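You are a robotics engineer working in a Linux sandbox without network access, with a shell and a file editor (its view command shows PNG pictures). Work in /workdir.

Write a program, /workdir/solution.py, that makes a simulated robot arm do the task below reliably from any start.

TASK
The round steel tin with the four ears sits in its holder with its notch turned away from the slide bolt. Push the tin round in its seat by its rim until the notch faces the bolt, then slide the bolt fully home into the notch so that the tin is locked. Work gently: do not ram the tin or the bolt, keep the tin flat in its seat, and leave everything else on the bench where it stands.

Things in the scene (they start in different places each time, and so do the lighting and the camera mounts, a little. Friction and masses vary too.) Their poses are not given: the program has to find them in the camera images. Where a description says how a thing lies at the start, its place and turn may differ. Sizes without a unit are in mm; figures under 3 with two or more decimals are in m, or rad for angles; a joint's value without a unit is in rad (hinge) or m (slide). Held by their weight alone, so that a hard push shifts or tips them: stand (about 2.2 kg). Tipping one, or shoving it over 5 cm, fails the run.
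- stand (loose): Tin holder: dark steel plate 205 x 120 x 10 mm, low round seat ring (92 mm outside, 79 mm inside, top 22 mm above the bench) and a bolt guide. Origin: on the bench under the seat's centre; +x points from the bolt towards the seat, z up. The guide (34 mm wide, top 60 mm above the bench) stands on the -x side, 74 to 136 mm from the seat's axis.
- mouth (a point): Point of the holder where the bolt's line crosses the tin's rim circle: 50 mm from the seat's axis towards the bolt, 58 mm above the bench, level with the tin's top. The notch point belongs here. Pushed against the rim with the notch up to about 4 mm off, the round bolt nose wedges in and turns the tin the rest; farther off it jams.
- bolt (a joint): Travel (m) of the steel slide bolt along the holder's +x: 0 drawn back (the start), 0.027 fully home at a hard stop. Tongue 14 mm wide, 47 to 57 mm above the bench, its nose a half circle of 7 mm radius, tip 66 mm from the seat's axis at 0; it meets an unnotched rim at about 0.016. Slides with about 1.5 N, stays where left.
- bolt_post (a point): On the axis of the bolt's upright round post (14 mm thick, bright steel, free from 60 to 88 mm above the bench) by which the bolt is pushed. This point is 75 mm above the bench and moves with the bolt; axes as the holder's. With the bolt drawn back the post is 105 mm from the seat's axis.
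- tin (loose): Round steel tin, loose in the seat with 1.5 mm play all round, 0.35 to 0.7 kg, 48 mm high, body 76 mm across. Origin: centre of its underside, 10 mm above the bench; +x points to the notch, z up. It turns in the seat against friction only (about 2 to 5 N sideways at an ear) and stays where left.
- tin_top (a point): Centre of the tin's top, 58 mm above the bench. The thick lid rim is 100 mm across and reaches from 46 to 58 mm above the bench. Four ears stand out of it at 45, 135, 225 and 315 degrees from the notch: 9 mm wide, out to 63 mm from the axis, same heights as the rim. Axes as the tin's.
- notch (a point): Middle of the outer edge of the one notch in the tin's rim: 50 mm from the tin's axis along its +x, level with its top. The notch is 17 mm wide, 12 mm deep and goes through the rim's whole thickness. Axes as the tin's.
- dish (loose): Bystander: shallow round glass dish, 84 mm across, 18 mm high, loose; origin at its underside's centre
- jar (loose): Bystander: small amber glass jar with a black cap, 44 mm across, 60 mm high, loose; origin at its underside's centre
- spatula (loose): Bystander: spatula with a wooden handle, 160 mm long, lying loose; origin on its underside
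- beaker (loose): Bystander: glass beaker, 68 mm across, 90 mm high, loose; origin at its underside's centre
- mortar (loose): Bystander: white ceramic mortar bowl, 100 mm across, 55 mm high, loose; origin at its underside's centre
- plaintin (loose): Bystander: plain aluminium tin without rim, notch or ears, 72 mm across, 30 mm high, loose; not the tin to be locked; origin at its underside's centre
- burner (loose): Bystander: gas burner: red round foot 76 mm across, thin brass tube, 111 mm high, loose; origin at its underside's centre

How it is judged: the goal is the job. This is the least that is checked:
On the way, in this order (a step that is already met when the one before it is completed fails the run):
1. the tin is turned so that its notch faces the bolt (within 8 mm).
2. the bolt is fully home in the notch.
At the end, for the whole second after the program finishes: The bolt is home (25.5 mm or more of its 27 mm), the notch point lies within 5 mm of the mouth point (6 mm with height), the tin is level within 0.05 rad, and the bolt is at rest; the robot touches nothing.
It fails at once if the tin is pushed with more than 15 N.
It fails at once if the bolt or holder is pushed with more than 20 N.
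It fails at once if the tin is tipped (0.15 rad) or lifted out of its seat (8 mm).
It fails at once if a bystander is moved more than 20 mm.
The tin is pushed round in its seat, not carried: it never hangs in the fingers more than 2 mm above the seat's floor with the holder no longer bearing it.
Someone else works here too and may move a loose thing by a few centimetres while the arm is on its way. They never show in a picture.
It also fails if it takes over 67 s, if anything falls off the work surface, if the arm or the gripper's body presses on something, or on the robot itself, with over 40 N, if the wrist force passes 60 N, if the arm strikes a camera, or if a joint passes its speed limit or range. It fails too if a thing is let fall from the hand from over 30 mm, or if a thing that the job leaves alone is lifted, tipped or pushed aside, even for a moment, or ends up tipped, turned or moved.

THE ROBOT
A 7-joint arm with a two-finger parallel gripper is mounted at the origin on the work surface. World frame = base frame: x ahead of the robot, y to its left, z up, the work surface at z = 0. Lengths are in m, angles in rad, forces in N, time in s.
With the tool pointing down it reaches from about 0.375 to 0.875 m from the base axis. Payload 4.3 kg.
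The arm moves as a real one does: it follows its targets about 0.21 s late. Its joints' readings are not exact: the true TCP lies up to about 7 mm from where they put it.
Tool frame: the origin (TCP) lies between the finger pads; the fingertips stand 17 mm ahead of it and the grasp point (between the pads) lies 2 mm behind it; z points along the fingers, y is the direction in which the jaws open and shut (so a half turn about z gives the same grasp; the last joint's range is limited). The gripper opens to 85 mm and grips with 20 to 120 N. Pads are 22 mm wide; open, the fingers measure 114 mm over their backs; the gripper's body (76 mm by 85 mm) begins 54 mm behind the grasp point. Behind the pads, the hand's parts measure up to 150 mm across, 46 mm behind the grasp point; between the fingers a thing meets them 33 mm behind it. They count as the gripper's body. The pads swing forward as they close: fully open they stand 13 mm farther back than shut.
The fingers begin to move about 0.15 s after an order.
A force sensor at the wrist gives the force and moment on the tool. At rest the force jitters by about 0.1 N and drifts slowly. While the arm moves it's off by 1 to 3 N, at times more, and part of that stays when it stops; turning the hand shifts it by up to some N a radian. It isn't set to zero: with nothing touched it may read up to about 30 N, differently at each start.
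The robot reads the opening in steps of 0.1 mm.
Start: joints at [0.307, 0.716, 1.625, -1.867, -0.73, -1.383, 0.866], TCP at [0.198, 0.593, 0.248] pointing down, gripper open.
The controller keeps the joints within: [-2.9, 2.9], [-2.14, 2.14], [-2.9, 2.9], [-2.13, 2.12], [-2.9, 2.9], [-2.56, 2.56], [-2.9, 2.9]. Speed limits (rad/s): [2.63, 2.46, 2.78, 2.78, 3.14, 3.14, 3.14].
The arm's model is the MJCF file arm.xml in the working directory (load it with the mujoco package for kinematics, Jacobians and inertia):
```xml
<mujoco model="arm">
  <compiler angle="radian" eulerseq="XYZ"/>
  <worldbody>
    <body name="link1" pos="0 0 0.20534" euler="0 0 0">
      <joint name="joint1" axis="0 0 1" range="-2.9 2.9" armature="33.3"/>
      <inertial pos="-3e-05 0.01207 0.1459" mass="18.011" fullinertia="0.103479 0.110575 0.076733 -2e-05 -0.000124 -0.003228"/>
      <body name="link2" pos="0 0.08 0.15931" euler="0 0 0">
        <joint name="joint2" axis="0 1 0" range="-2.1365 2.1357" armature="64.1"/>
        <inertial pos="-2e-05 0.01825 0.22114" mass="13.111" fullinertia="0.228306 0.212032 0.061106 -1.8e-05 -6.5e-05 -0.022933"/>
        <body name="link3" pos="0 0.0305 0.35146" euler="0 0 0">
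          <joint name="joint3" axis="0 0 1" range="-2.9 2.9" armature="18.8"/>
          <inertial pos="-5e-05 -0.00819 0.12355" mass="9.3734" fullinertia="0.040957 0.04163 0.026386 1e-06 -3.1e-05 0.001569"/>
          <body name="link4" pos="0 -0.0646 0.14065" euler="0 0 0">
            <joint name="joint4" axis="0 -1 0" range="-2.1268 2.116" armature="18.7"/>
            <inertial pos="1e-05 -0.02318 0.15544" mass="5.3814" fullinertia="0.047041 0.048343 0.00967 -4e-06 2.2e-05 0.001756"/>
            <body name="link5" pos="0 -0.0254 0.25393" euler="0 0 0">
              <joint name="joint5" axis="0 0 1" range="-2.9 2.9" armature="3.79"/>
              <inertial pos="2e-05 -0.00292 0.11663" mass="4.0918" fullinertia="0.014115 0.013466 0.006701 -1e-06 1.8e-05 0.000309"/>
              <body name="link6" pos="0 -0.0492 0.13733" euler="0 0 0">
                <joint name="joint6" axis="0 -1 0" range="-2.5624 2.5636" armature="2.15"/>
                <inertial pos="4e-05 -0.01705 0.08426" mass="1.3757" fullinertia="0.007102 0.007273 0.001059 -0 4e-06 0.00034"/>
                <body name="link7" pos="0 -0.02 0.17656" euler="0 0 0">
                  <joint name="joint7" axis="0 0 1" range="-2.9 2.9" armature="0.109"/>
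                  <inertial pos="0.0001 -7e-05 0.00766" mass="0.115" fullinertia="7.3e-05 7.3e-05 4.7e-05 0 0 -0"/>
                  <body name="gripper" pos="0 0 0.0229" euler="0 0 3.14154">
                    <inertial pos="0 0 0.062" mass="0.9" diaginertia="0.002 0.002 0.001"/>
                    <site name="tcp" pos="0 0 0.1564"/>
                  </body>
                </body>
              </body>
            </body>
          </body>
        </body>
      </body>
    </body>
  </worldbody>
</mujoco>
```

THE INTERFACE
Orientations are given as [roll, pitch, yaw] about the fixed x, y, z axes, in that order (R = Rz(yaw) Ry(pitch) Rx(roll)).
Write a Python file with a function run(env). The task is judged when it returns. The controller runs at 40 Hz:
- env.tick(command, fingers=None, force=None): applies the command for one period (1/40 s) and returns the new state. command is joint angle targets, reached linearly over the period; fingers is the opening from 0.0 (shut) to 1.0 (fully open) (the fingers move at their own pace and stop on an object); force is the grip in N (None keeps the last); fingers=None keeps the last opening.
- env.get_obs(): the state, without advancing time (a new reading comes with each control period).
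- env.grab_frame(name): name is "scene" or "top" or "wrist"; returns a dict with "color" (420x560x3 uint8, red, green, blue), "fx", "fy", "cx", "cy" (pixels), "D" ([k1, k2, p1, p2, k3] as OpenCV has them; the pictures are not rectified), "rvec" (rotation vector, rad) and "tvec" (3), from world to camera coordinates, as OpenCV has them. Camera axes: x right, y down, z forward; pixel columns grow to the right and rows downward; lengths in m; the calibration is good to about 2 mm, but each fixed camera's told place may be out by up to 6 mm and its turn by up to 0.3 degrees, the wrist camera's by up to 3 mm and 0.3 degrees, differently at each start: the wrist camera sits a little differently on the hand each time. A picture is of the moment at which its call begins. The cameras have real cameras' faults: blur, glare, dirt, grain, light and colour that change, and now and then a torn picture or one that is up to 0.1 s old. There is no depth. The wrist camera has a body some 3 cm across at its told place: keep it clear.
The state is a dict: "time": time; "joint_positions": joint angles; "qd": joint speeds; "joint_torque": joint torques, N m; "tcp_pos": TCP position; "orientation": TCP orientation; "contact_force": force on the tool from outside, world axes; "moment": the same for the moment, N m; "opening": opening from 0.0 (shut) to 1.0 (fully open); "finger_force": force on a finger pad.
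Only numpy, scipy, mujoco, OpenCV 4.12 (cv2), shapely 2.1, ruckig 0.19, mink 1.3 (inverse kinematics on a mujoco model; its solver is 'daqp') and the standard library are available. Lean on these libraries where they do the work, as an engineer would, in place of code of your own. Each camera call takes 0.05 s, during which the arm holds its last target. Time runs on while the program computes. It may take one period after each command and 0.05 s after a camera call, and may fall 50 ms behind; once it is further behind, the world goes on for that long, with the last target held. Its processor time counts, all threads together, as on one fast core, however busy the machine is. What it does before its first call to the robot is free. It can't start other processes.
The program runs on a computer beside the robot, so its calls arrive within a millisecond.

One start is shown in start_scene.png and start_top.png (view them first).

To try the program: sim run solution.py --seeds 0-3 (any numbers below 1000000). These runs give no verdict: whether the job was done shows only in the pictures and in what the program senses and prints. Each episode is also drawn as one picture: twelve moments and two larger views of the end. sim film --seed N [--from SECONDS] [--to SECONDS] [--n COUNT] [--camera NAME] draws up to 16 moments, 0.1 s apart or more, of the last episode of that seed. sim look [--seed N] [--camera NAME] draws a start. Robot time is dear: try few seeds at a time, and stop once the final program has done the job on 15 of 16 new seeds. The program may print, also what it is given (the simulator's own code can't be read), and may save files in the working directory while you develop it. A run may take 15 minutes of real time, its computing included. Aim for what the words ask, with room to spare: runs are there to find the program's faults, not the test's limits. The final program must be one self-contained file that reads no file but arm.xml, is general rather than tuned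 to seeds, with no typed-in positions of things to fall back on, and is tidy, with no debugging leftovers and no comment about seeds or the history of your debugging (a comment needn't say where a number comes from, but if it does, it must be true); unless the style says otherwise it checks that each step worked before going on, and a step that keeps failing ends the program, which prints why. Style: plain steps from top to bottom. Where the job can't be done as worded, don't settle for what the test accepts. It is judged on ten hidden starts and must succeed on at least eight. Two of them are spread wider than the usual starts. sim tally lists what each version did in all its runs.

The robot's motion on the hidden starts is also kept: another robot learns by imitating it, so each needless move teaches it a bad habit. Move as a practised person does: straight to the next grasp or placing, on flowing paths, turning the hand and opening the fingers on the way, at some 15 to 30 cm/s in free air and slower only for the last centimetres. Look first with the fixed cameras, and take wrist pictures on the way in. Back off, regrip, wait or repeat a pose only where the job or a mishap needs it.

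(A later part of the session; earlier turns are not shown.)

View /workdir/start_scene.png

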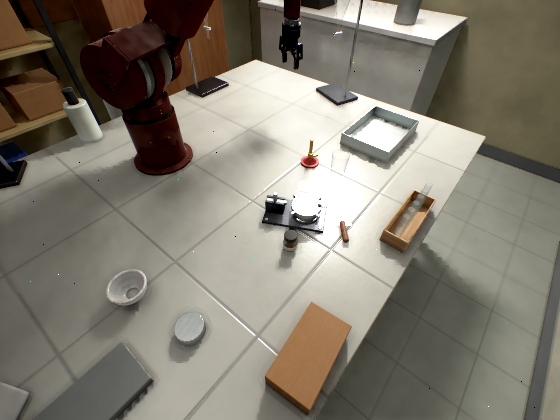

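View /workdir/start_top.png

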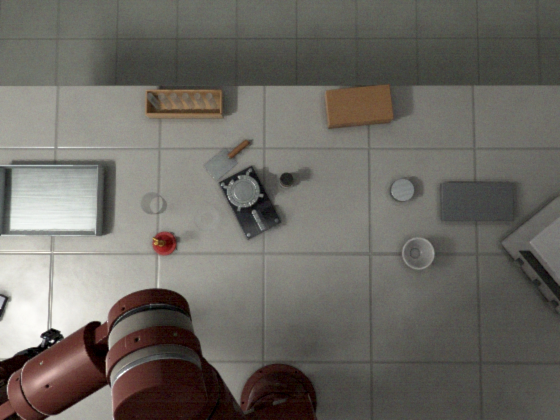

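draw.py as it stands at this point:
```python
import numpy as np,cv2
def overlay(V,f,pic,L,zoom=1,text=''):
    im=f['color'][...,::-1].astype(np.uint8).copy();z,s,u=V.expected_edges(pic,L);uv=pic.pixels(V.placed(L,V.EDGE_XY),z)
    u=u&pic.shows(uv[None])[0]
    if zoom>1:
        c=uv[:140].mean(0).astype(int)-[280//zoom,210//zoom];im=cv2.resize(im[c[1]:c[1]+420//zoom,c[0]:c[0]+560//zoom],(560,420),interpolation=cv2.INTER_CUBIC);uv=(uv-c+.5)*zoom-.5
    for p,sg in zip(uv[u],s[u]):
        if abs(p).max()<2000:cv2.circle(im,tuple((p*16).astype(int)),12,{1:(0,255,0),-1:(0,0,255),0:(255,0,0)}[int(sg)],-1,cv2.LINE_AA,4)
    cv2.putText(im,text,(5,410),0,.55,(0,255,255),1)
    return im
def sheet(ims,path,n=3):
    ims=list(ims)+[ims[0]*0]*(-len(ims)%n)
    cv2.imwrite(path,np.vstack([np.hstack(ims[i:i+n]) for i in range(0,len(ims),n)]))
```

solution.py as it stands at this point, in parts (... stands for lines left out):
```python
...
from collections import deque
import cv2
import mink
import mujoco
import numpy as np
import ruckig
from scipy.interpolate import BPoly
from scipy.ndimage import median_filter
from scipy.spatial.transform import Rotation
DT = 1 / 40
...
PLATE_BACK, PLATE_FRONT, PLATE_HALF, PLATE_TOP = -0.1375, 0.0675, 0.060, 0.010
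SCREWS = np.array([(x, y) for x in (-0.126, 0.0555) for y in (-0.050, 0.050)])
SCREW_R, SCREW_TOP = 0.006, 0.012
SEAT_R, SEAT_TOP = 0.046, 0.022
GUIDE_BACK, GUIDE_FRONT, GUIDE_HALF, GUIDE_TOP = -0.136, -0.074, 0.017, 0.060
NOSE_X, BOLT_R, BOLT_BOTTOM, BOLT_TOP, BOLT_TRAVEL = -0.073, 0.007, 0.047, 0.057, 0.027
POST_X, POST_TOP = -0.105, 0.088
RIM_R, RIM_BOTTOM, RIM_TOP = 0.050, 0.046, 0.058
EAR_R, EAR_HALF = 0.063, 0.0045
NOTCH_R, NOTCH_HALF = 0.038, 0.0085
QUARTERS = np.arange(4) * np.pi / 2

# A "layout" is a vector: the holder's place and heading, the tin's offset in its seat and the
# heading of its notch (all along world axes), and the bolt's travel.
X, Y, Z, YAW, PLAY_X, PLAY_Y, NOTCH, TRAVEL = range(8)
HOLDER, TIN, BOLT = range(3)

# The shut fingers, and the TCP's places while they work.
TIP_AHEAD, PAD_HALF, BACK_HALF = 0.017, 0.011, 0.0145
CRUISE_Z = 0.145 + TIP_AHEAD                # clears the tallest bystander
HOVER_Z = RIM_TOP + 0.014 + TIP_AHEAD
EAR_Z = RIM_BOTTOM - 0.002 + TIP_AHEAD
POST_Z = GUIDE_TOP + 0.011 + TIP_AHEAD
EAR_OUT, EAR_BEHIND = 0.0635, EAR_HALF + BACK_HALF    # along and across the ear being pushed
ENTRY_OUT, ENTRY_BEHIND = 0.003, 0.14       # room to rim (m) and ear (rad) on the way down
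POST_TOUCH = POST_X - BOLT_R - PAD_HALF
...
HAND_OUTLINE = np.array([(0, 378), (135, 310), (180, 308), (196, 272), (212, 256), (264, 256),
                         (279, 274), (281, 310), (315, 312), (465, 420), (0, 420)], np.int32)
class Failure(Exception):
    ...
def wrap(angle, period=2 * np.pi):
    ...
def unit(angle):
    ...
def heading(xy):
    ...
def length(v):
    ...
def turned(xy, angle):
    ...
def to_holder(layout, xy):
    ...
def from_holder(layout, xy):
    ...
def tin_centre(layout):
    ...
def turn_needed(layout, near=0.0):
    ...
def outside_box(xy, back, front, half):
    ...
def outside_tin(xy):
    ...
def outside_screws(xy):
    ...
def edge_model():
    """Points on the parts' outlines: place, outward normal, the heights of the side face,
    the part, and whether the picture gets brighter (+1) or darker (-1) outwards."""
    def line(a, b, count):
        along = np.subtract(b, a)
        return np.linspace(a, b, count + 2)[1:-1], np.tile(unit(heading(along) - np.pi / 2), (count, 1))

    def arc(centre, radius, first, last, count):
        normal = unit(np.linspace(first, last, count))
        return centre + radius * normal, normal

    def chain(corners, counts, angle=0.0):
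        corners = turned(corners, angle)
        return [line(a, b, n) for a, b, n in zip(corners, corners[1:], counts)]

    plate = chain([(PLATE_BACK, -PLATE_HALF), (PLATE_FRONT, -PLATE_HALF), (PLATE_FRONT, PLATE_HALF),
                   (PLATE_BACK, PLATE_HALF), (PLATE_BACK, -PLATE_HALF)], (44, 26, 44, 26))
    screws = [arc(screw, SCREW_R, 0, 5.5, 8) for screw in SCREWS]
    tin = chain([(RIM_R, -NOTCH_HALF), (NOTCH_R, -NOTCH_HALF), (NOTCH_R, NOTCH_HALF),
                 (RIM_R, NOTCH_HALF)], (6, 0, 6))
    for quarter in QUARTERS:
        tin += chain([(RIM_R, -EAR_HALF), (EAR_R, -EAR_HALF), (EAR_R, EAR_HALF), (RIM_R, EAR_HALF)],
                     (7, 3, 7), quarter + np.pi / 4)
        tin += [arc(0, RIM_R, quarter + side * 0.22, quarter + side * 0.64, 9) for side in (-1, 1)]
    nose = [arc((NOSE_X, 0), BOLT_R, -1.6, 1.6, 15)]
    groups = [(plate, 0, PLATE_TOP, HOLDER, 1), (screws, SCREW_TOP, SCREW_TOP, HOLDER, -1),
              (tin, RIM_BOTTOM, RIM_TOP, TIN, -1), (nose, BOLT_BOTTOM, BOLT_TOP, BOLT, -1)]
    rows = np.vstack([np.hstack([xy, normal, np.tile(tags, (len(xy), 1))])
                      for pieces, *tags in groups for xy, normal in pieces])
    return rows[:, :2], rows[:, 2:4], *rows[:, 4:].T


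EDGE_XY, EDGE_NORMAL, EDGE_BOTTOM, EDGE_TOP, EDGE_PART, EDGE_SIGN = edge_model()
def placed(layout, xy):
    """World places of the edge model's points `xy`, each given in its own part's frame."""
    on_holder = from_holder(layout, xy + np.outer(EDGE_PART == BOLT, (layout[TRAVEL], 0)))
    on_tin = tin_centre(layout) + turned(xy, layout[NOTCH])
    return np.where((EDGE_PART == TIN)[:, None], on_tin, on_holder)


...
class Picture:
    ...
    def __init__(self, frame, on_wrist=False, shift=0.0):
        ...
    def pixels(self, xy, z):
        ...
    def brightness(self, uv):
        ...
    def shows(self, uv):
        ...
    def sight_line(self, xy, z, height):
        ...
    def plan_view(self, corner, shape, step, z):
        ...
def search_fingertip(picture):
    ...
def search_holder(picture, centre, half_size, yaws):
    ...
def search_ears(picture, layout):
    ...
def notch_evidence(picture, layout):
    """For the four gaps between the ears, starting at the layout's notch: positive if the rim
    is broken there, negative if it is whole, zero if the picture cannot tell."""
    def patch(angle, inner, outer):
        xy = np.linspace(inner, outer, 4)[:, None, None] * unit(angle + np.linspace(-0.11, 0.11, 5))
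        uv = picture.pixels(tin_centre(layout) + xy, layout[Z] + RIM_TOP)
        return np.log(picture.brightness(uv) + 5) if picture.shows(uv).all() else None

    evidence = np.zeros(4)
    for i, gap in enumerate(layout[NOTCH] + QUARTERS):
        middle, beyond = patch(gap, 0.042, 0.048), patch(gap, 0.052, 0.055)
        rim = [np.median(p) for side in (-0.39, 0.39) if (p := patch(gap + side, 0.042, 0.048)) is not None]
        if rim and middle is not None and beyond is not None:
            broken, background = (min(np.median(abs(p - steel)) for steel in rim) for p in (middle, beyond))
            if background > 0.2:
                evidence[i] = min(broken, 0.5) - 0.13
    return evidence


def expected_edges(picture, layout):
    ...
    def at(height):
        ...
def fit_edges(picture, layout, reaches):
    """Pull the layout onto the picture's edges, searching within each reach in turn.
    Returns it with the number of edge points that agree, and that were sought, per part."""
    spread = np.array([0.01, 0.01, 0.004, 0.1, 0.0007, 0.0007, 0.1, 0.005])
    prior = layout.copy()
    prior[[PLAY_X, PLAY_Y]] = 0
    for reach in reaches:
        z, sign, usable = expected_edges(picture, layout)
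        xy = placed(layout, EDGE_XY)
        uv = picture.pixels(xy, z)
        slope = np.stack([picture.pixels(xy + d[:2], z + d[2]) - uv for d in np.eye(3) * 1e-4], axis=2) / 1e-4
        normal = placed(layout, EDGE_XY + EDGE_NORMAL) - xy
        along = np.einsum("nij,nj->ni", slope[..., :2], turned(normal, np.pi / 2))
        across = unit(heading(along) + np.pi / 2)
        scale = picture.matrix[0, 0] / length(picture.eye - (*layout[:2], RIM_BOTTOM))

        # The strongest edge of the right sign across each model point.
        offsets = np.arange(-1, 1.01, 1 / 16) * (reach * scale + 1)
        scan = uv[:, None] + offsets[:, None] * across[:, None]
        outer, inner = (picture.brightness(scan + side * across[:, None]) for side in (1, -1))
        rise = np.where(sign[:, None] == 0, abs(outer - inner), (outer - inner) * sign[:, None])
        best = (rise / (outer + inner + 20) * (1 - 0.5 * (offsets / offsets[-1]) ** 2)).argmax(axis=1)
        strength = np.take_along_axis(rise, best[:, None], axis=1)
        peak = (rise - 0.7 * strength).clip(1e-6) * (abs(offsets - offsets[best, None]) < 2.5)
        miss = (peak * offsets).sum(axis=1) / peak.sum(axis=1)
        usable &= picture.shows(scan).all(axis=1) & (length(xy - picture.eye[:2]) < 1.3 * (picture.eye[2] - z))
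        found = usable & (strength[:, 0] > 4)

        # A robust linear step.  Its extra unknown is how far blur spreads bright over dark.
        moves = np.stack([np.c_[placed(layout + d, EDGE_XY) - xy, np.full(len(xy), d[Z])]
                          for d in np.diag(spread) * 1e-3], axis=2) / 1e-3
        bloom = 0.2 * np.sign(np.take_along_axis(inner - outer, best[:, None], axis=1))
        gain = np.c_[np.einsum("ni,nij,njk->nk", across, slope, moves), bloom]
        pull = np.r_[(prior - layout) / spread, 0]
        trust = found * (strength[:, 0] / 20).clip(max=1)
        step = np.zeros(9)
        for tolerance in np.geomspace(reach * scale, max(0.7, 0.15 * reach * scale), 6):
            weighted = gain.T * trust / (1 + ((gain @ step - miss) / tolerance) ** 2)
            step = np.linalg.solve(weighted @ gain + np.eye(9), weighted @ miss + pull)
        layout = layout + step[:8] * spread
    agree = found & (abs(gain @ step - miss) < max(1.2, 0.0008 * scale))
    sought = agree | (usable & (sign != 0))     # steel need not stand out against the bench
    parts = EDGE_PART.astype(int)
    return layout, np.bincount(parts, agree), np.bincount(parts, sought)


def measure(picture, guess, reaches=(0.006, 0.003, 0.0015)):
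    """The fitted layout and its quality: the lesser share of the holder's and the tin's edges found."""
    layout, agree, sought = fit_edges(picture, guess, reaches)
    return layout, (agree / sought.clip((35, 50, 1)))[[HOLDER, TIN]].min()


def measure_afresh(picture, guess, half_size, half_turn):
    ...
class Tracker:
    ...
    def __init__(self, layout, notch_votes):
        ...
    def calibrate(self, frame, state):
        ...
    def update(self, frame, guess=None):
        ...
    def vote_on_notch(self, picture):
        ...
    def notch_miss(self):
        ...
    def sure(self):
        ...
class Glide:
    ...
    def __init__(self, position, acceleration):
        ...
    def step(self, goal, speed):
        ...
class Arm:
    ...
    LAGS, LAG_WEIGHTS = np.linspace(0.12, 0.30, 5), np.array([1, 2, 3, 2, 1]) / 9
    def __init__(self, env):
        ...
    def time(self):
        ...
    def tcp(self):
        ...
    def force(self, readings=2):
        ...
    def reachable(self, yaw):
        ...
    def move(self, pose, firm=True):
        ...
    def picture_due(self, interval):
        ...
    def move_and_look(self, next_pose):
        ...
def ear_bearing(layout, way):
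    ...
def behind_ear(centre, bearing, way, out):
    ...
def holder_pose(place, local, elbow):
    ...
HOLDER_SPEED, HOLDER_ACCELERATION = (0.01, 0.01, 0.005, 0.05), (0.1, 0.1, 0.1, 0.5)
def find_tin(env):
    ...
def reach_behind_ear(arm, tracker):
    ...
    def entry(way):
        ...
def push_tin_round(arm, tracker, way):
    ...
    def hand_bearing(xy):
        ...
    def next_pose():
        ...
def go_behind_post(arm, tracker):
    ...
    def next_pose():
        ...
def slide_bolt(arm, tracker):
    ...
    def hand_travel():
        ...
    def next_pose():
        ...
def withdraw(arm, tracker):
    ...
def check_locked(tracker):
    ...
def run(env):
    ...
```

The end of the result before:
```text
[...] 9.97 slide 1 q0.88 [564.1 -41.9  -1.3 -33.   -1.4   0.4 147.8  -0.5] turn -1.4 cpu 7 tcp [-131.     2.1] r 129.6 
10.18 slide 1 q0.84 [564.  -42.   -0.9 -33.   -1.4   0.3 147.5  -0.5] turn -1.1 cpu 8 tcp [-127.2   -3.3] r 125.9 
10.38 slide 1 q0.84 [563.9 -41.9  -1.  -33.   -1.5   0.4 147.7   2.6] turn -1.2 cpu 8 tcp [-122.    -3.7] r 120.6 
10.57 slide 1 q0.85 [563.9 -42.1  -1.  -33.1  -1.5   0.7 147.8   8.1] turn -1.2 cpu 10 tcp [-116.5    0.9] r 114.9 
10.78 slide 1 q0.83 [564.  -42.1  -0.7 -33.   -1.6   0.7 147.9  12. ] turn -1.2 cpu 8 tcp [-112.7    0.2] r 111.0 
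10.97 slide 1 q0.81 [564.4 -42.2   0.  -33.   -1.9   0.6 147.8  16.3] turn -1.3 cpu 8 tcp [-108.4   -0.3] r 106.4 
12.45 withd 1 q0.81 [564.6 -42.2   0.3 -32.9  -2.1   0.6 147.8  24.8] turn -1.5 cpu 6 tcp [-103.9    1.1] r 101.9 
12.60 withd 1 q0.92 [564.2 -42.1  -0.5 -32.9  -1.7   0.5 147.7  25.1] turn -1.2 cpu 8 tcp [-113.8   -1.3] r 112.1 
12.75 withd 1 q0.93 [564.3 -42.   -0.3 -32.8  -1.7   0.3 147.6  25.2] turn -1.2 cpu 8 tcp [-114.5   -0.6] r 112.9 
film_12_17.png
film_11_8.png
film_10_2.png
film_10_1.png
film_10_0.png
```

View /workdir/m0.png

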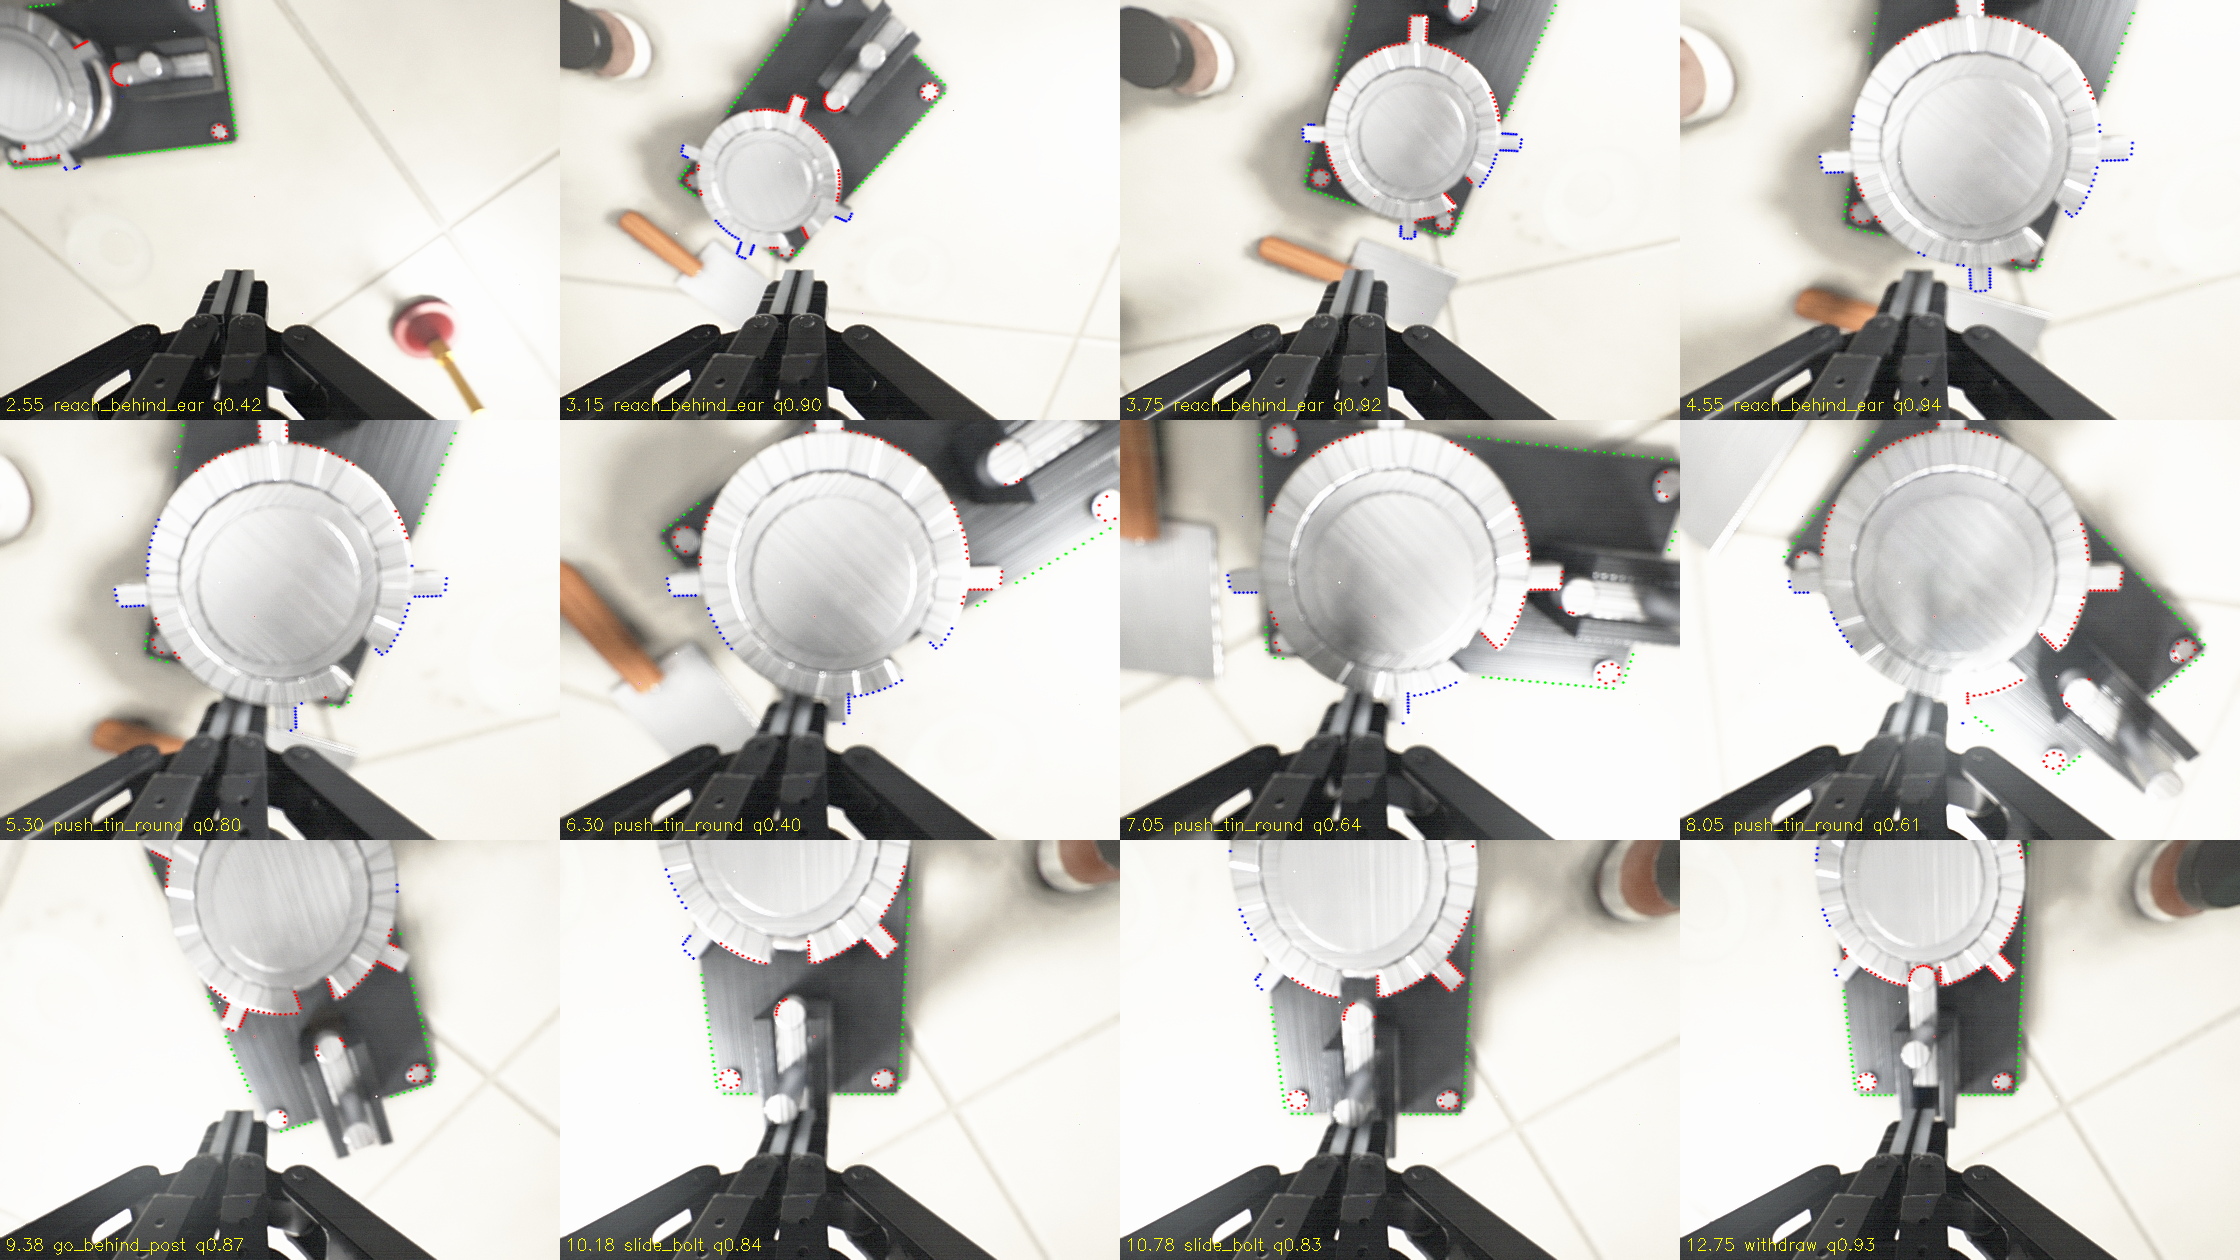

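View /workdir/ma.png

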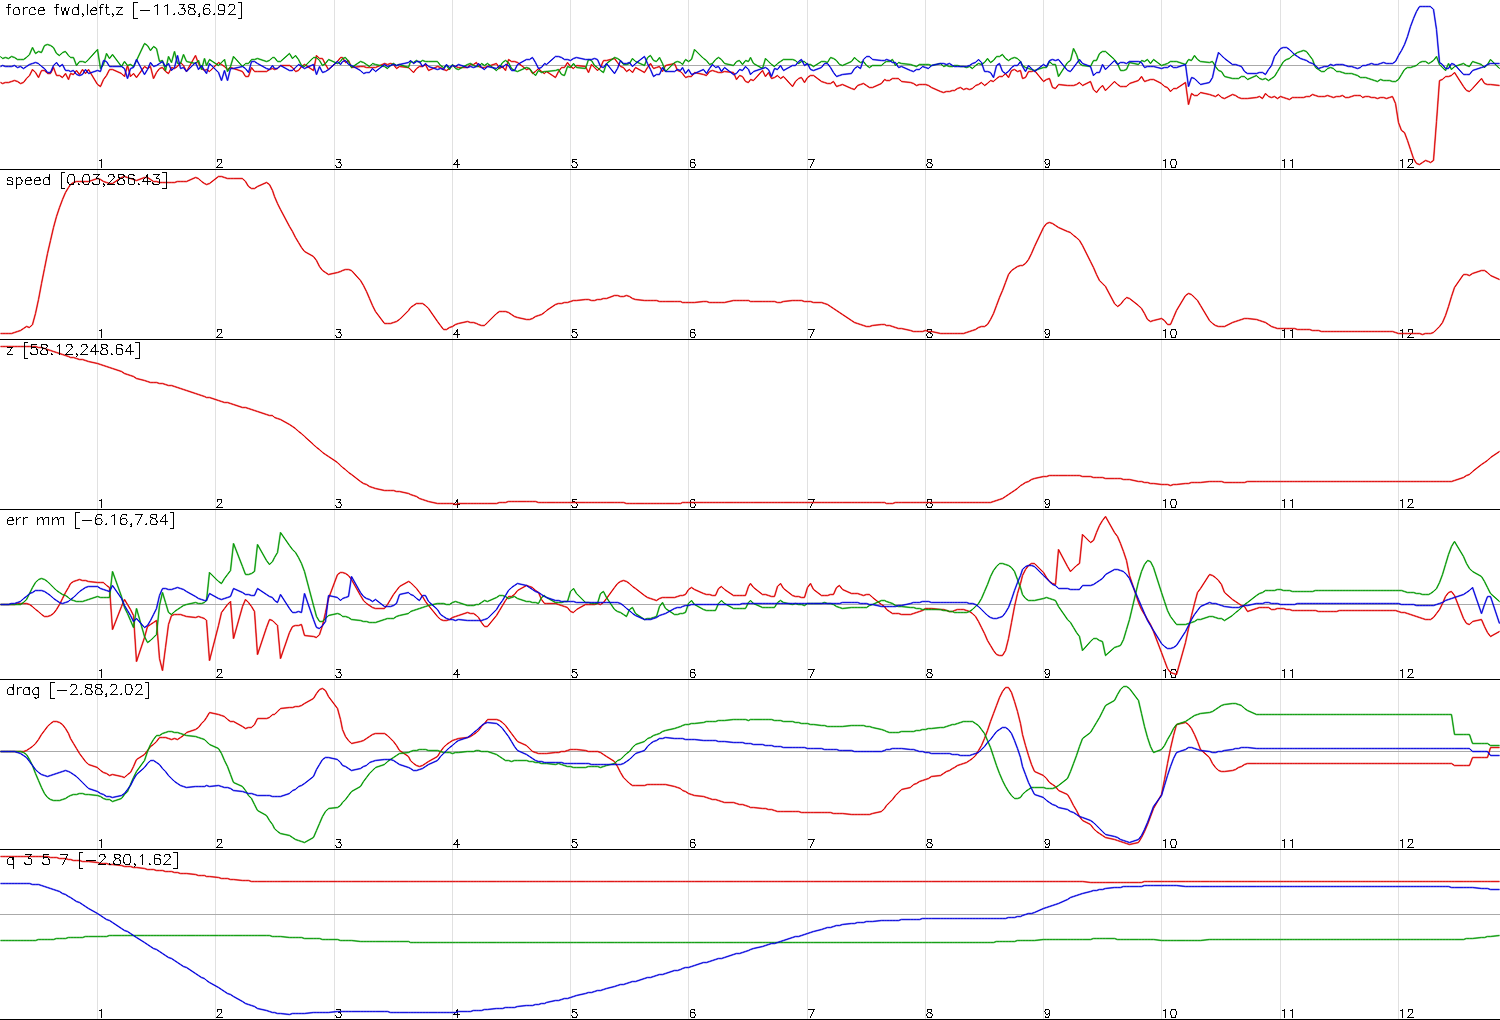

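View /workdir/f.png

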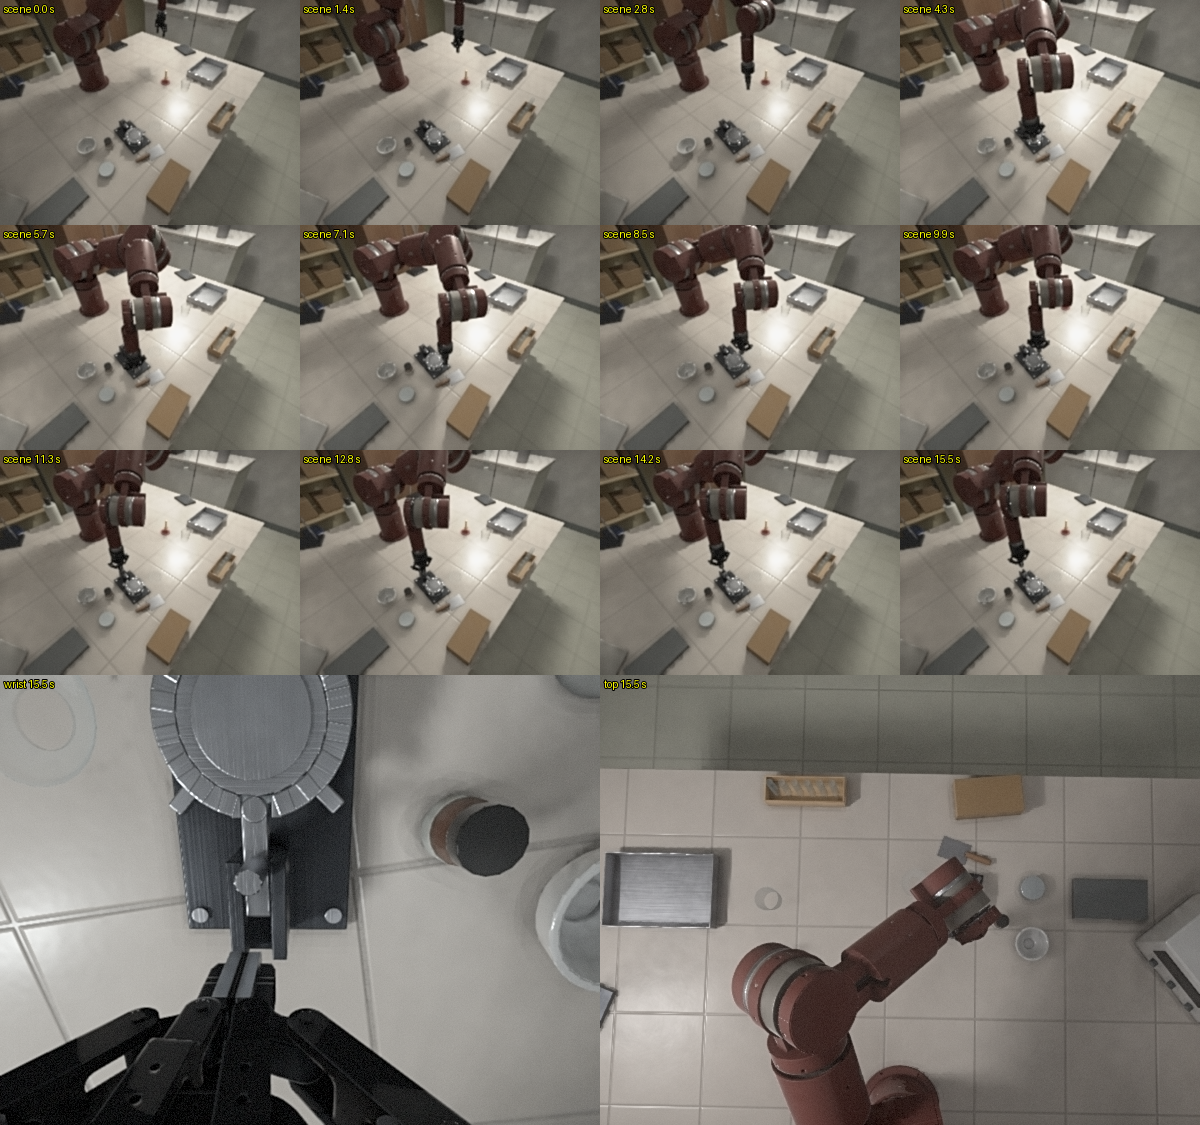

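```bash
cd /workdir; cat > ed.py <<'E'
s=open('solution.py').read()
def rep(a,b):
    global s
    assert s.count(a)==1,(s.count(a),a)
    s=s.replace(a,b)
def between(a,b,new):
    global s
    i=s.index(a);j=s.index(b,i) if b else len(s);s=s[:i]+new+s[j:]
def save():open('solution.py','w').write(s)
E
python - <<'E'
from ed import *
rep("HOLDER, TIN, BOLT = range(3)","HOLDER, RIM, EARS, BOLT = range(4)")
rep("    tin = chain([(RIM_R, -NOTCH_HALF), (NOTCH_R, -NOTCH_HALF), (NOTCH_R, NOTCH_HALF),\n                 (RIM_R, NOTCH_HALF)], (6, 0, 6))\n","    notch = chain([(RIM_R, -NOTCH_HALF), (NOTCH_R, -NOTCH_HALF), (NOTCH_R, NOTCH_HALF),\n                   (RIM_R, NOTCH_HALF)], (6, 0, 6))\n    ears, rim = [], []\n")
rep("tin += chain(","ears += chain(");rep("                     (7, 3, 7)","                      (7, 3, 7)");rep("tin += [arc","rim += [arc")
rep("(tin, RIM_BOTTOM, RIM_TOP, TIN, -1), (nose,","(rim, RIM_BOTTOM, RIM_TOP, RIM, -1), (ears + notch, RIM_BOTTOM, RIM_TOP, EARS, -1),\n              (nose,")
rep("(EDGE_PART == TIN)[:, None]","((EDGE_PART == RIM) | (EDGE_PART == EARS))[:, None]")
rep("(agree / sought.clip((35, 50, 1)))[[HOLDER, TIN]].min()","(agree[:BOLT] / sought[:BOLT].clip((35, 25, 18))).min()")
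rep("the lesser share of the holder's and the tin's edges found","the least share of edges found on holder, rim or ears")
rep("    sought = agree | (usable & (sign != 0))     # steel need not stand out against the bench\n","    # An edge need not show against the bench or in glare.\n    sought = agree | (usable & (sign != 0) & (inner.min(axis=1) < 200))\n")
between("            broken, background =","    return evidence",'''            steel = min(rim, key=lambda level: abs(level - np.median(beyond)))
            background = np.median(beyond) - steel
            if abs(background) > 0.2:
                evidence[i] = np.clip(np.sign(background) * (np.median(middle) - steel), 0, 0.7) - 0.13
''')
save()
E
cat > t4.py <<'E'
import pickle,glob
from solution import *
from draw import *
import solution as V
np.set_printoptions(precision=2,suppress=True,linewidth=190)
rng=np.random.default_rng(0);good=[];bad=[]
for p in sorted(glob.glob('data/r_*')):
    D=pickle.load(open(p,'rb'));tails=[]
    for l in D['looks']:
        if l['q']<.36:continue
        pic=Picture(l['frame'],True,l['shift'][1:]);L=l['L']
        good.append((measure(pic,L)[1],l['step'][0]=='p'))
        for k in range(4):
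            g=L.copy()
            if k<2:g[NOTCH]+=rng.uniform(.15,1.4)
            else:g[:2]+=rng.uniform(.008,.04)*unit(rng.uniform(0,7))
            M,q=measure(pic,g)
            if abs(wrap(M[NOTCH]-L[NOTCH],np.pi/2))>.06 or length(M[:2]-L[:2])>.003:bad.append((q,k<2))
        if l['step'][0] in 'wg':
            xs=np.arange(-.140,-.126,.0002)+(.027 if l['step'][0]=='w' else 0);P=np.dstack(np.meshgrid(xs,np.linspace(-.004,.004,5)));uv=pic.pixels(from_holder(L,P),L[Z]+BOLT_TOP)
            b=np.gradient(pic.brightness(uv).mean(0));b=np.convolve(b,np.ones(7),'same');i=b.argmax()
            if pic.shows(uv)[:,i].all():tails.append((l['step'][0],round(xs[i]*1e3,1).item(),int(b[i]),int(uv[2,i,1])))
    k=[k for k in D['ticks'] if k[2]['time']<=D['marks'][4][1]][-1];ls=[l['L'][TRAVEL]-(to_holder(l['est'],l['tcp'][:2])[0]-POST_TOUCH) for l in D['looks'] if l['step'][0]=='s'][-3:]
    print(p,tails,'hand at stop',round((to_holder(D['marks'][4][2],k[2]['tcp_pos'][:2])[0]-POST_TOUCH)*1e3,1),'lead',np.array(ls)*1e3,'over',round(-np.sign(turn_needed(D['marks'][0][2]))*turn_needed(D['marks'][3][2])*57.3,1))
good=np.array(good);bad=np.array(bad)
for f in(0,1):print('good',f,np.percentile(good[good[:,1]==f,0],[0,2,5,20,50]),'bad',f,np.percentile(bad[bad[:,1]==f,0],[50,90,98,100]))
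f0=pickle.load(open('data/start_17334.pkl','rb'))['top'][0]
for i in range(3,27):
    f={**f0,'color':cv2.imread(f'pics/look_{i}.png')[...,::-1]};pic=Picture(f);L,q=measure_afresh(pic,np.eye(8)[0]*.6,(.3,.55),np.pi);e=notch_evidence(pic,L);L[NOTCH]+=QUARTERS[e.argmax()]
    print(i,round(q,2),L[:3],round(L[3]*57.3),round(turn_needed(L)*57.3),np.sort(e))
E
OMP_NUM_THREADS=1 python t4.py
```

```text
data/r_27670.pkl [('g', -140.0, 0, 334), ('g', -131.2, 0, 302), ('g', -133.0, 2, 278), ('w', -109.0, 45, 253), ('w', -109.2, 54, 237)] hand at stop 25.4 lead [2.1  2.07 1.89] over 2.8
data/r_50230.pkl [('g', -130.4, 0, 319), ('g', -131.6, 0, 301), ('g', -133.8, 2, 279), ('g', -126.6, 2, 253), ('w', -108.8, 28, 237)] hand at stop 25.9 lead [1.6  1.46 1.52] over 2.0
data/r_76148.pkl [('g', -131.4, 2, 315), ('g', -132.8, 2, 302), ('g', -140.0, 0, 291), ('w', -109.2, 84, 245)] hand at stop 24.5 lead [1.52 1.62 1.25] over 0.9
data/r_84092.pkl [('g', -131.2, 0, 320), ('g', -129.6, 1, 298), ('g', -133.0, 0, 278), ('w', -109.0, 33, 239)] hand at stop 26.5 lead [0.79 0.46 0.54] over 1.7
data/r_89525.pkl [('g', -133.2, 1, 316), ('g', -132.8, 8, 297), ('g', -132.8, 1, 272), ('w', -108.8, 33, 254), ('w', -108.8, 39, 241)] hand at stop 24.9 lead [2.46 2.23 2.59] over 0.7
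data/r_91743.pkl [('g', -131.2, 0, 319), ('g', -131.6, 0, 296), ('g', -132.8, 1, 274), ('w', -109.0, 41, 237), ('w', -109.0, 43, 231)] hand at stop 25.3 lead [2.22 2.24 2.25] over 1.3
good 0 [0.   0.28 0.61 0.76 0.86] bad 0 [0.14 0.29 0.4  0.63]
good 1 [0.34 0.48 0.51 0.61 0.77] bad 1 [0.23 0.44 0.59 0.73]
3 0.91 [ 0.63 -0.05 -0.01] 4 -86 [-0.13 -0.13 -0.13  0.57]
4 0.89 [ 0.59 -0.09 -0.01] -30 -90 [-0.13 -0.13 -0.13  0.57]
5 0.84 [ 0.7   0.01 -0.01] -14 -55 [-0.13 -0.13 -0.1   0.57]
6 0.89 [ 0.67  0.06 -0.01] -9 -133 [-0.13 -0.13 -0.13  0.57]
7 0.91 [ 0.65  0.13 -0.  ] -21 93 [-0.13 -0.12 -0.11  0.  ]
8 1.0 [ 0.65  0.24 -0.  ] 18 -145 [-0.13 -0.13 -0.08  0.57]
9 0.84 [ 0.69 -0.1  -0.01] 20 66 [-0.12 -0.11 -0.09  0.26]
10 0.91 [ 0.64 -0.08 -0.01] -26 86 [-0.13 -0.12 -0.12  0.26]
11 0.91 [ 0.53 -0.03 -0.01] -32 -77 [-0.13 -0.13 -0.13  0.49]
12 0.91 [ 0.54  0.03 -0.  ] -23 -74 [-0.13 -0.13 -0.12  0.57]
13 0.92 [ 0.62  0.13 -0.01] -16 -43 [-0.13 -0.13 -0.1   0.57]
14 0.9 [ 0.56 -0.11 -0.01] 23 121 [-0.13 -0.13 -0.08  0.17]
15 0.9 [ 0.61  0.15 -0.01] -33 -137 [-0.13 -0.13 -0.13  0.57]
16 0.87 [ 0.63 -0.16 -0.01] -10 84 [-0.13 -0.13 -0.1   0.11]
17 1.0 [ 0.64 -0.2  -0.  ] -11 150 [-0.13 -0.13 -0.13  0.57]
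18 0.99 [ 0.67  0.08 -0.01] -30 160 [-0.13 -0.13 -0.11  0.57]
19 0.98 [ 0.59 -0.   -0.01] -30 170 [-0.13 -0.13 -0.09  0.57]
20 0.83 [ 0.58  0.03 -0.01] 1 46 [-0.13 -0.11 -0.09  0.25]
21 0.89 [0.53 0.14 0.  ] -27 -73 [-0.13 -0.13 -0.12  0.57]
22 0.88 [ 0.64 -0.04  0.01] 11 88 [-0.13 -0.12 -0.11  0.57]
23 0.89 [ 0.54  0.14 -0.01] -28 -102 [-0.13 -0.13 -0.12  0.57]
24 0.89 [ 0.54 -0.09 -0.01] -1 -66 [-0.13 -0.13 -0.13  0.57]
25 0.91 [ 0.63 -0.06 -0.01] -8 102 [-0.13 -0.13 -0.13  0.11]
26 0.9 [ 0.51 -0.18 -0.02] 13 -88 [-0.13 -0.13 -0.11  0.57]
```

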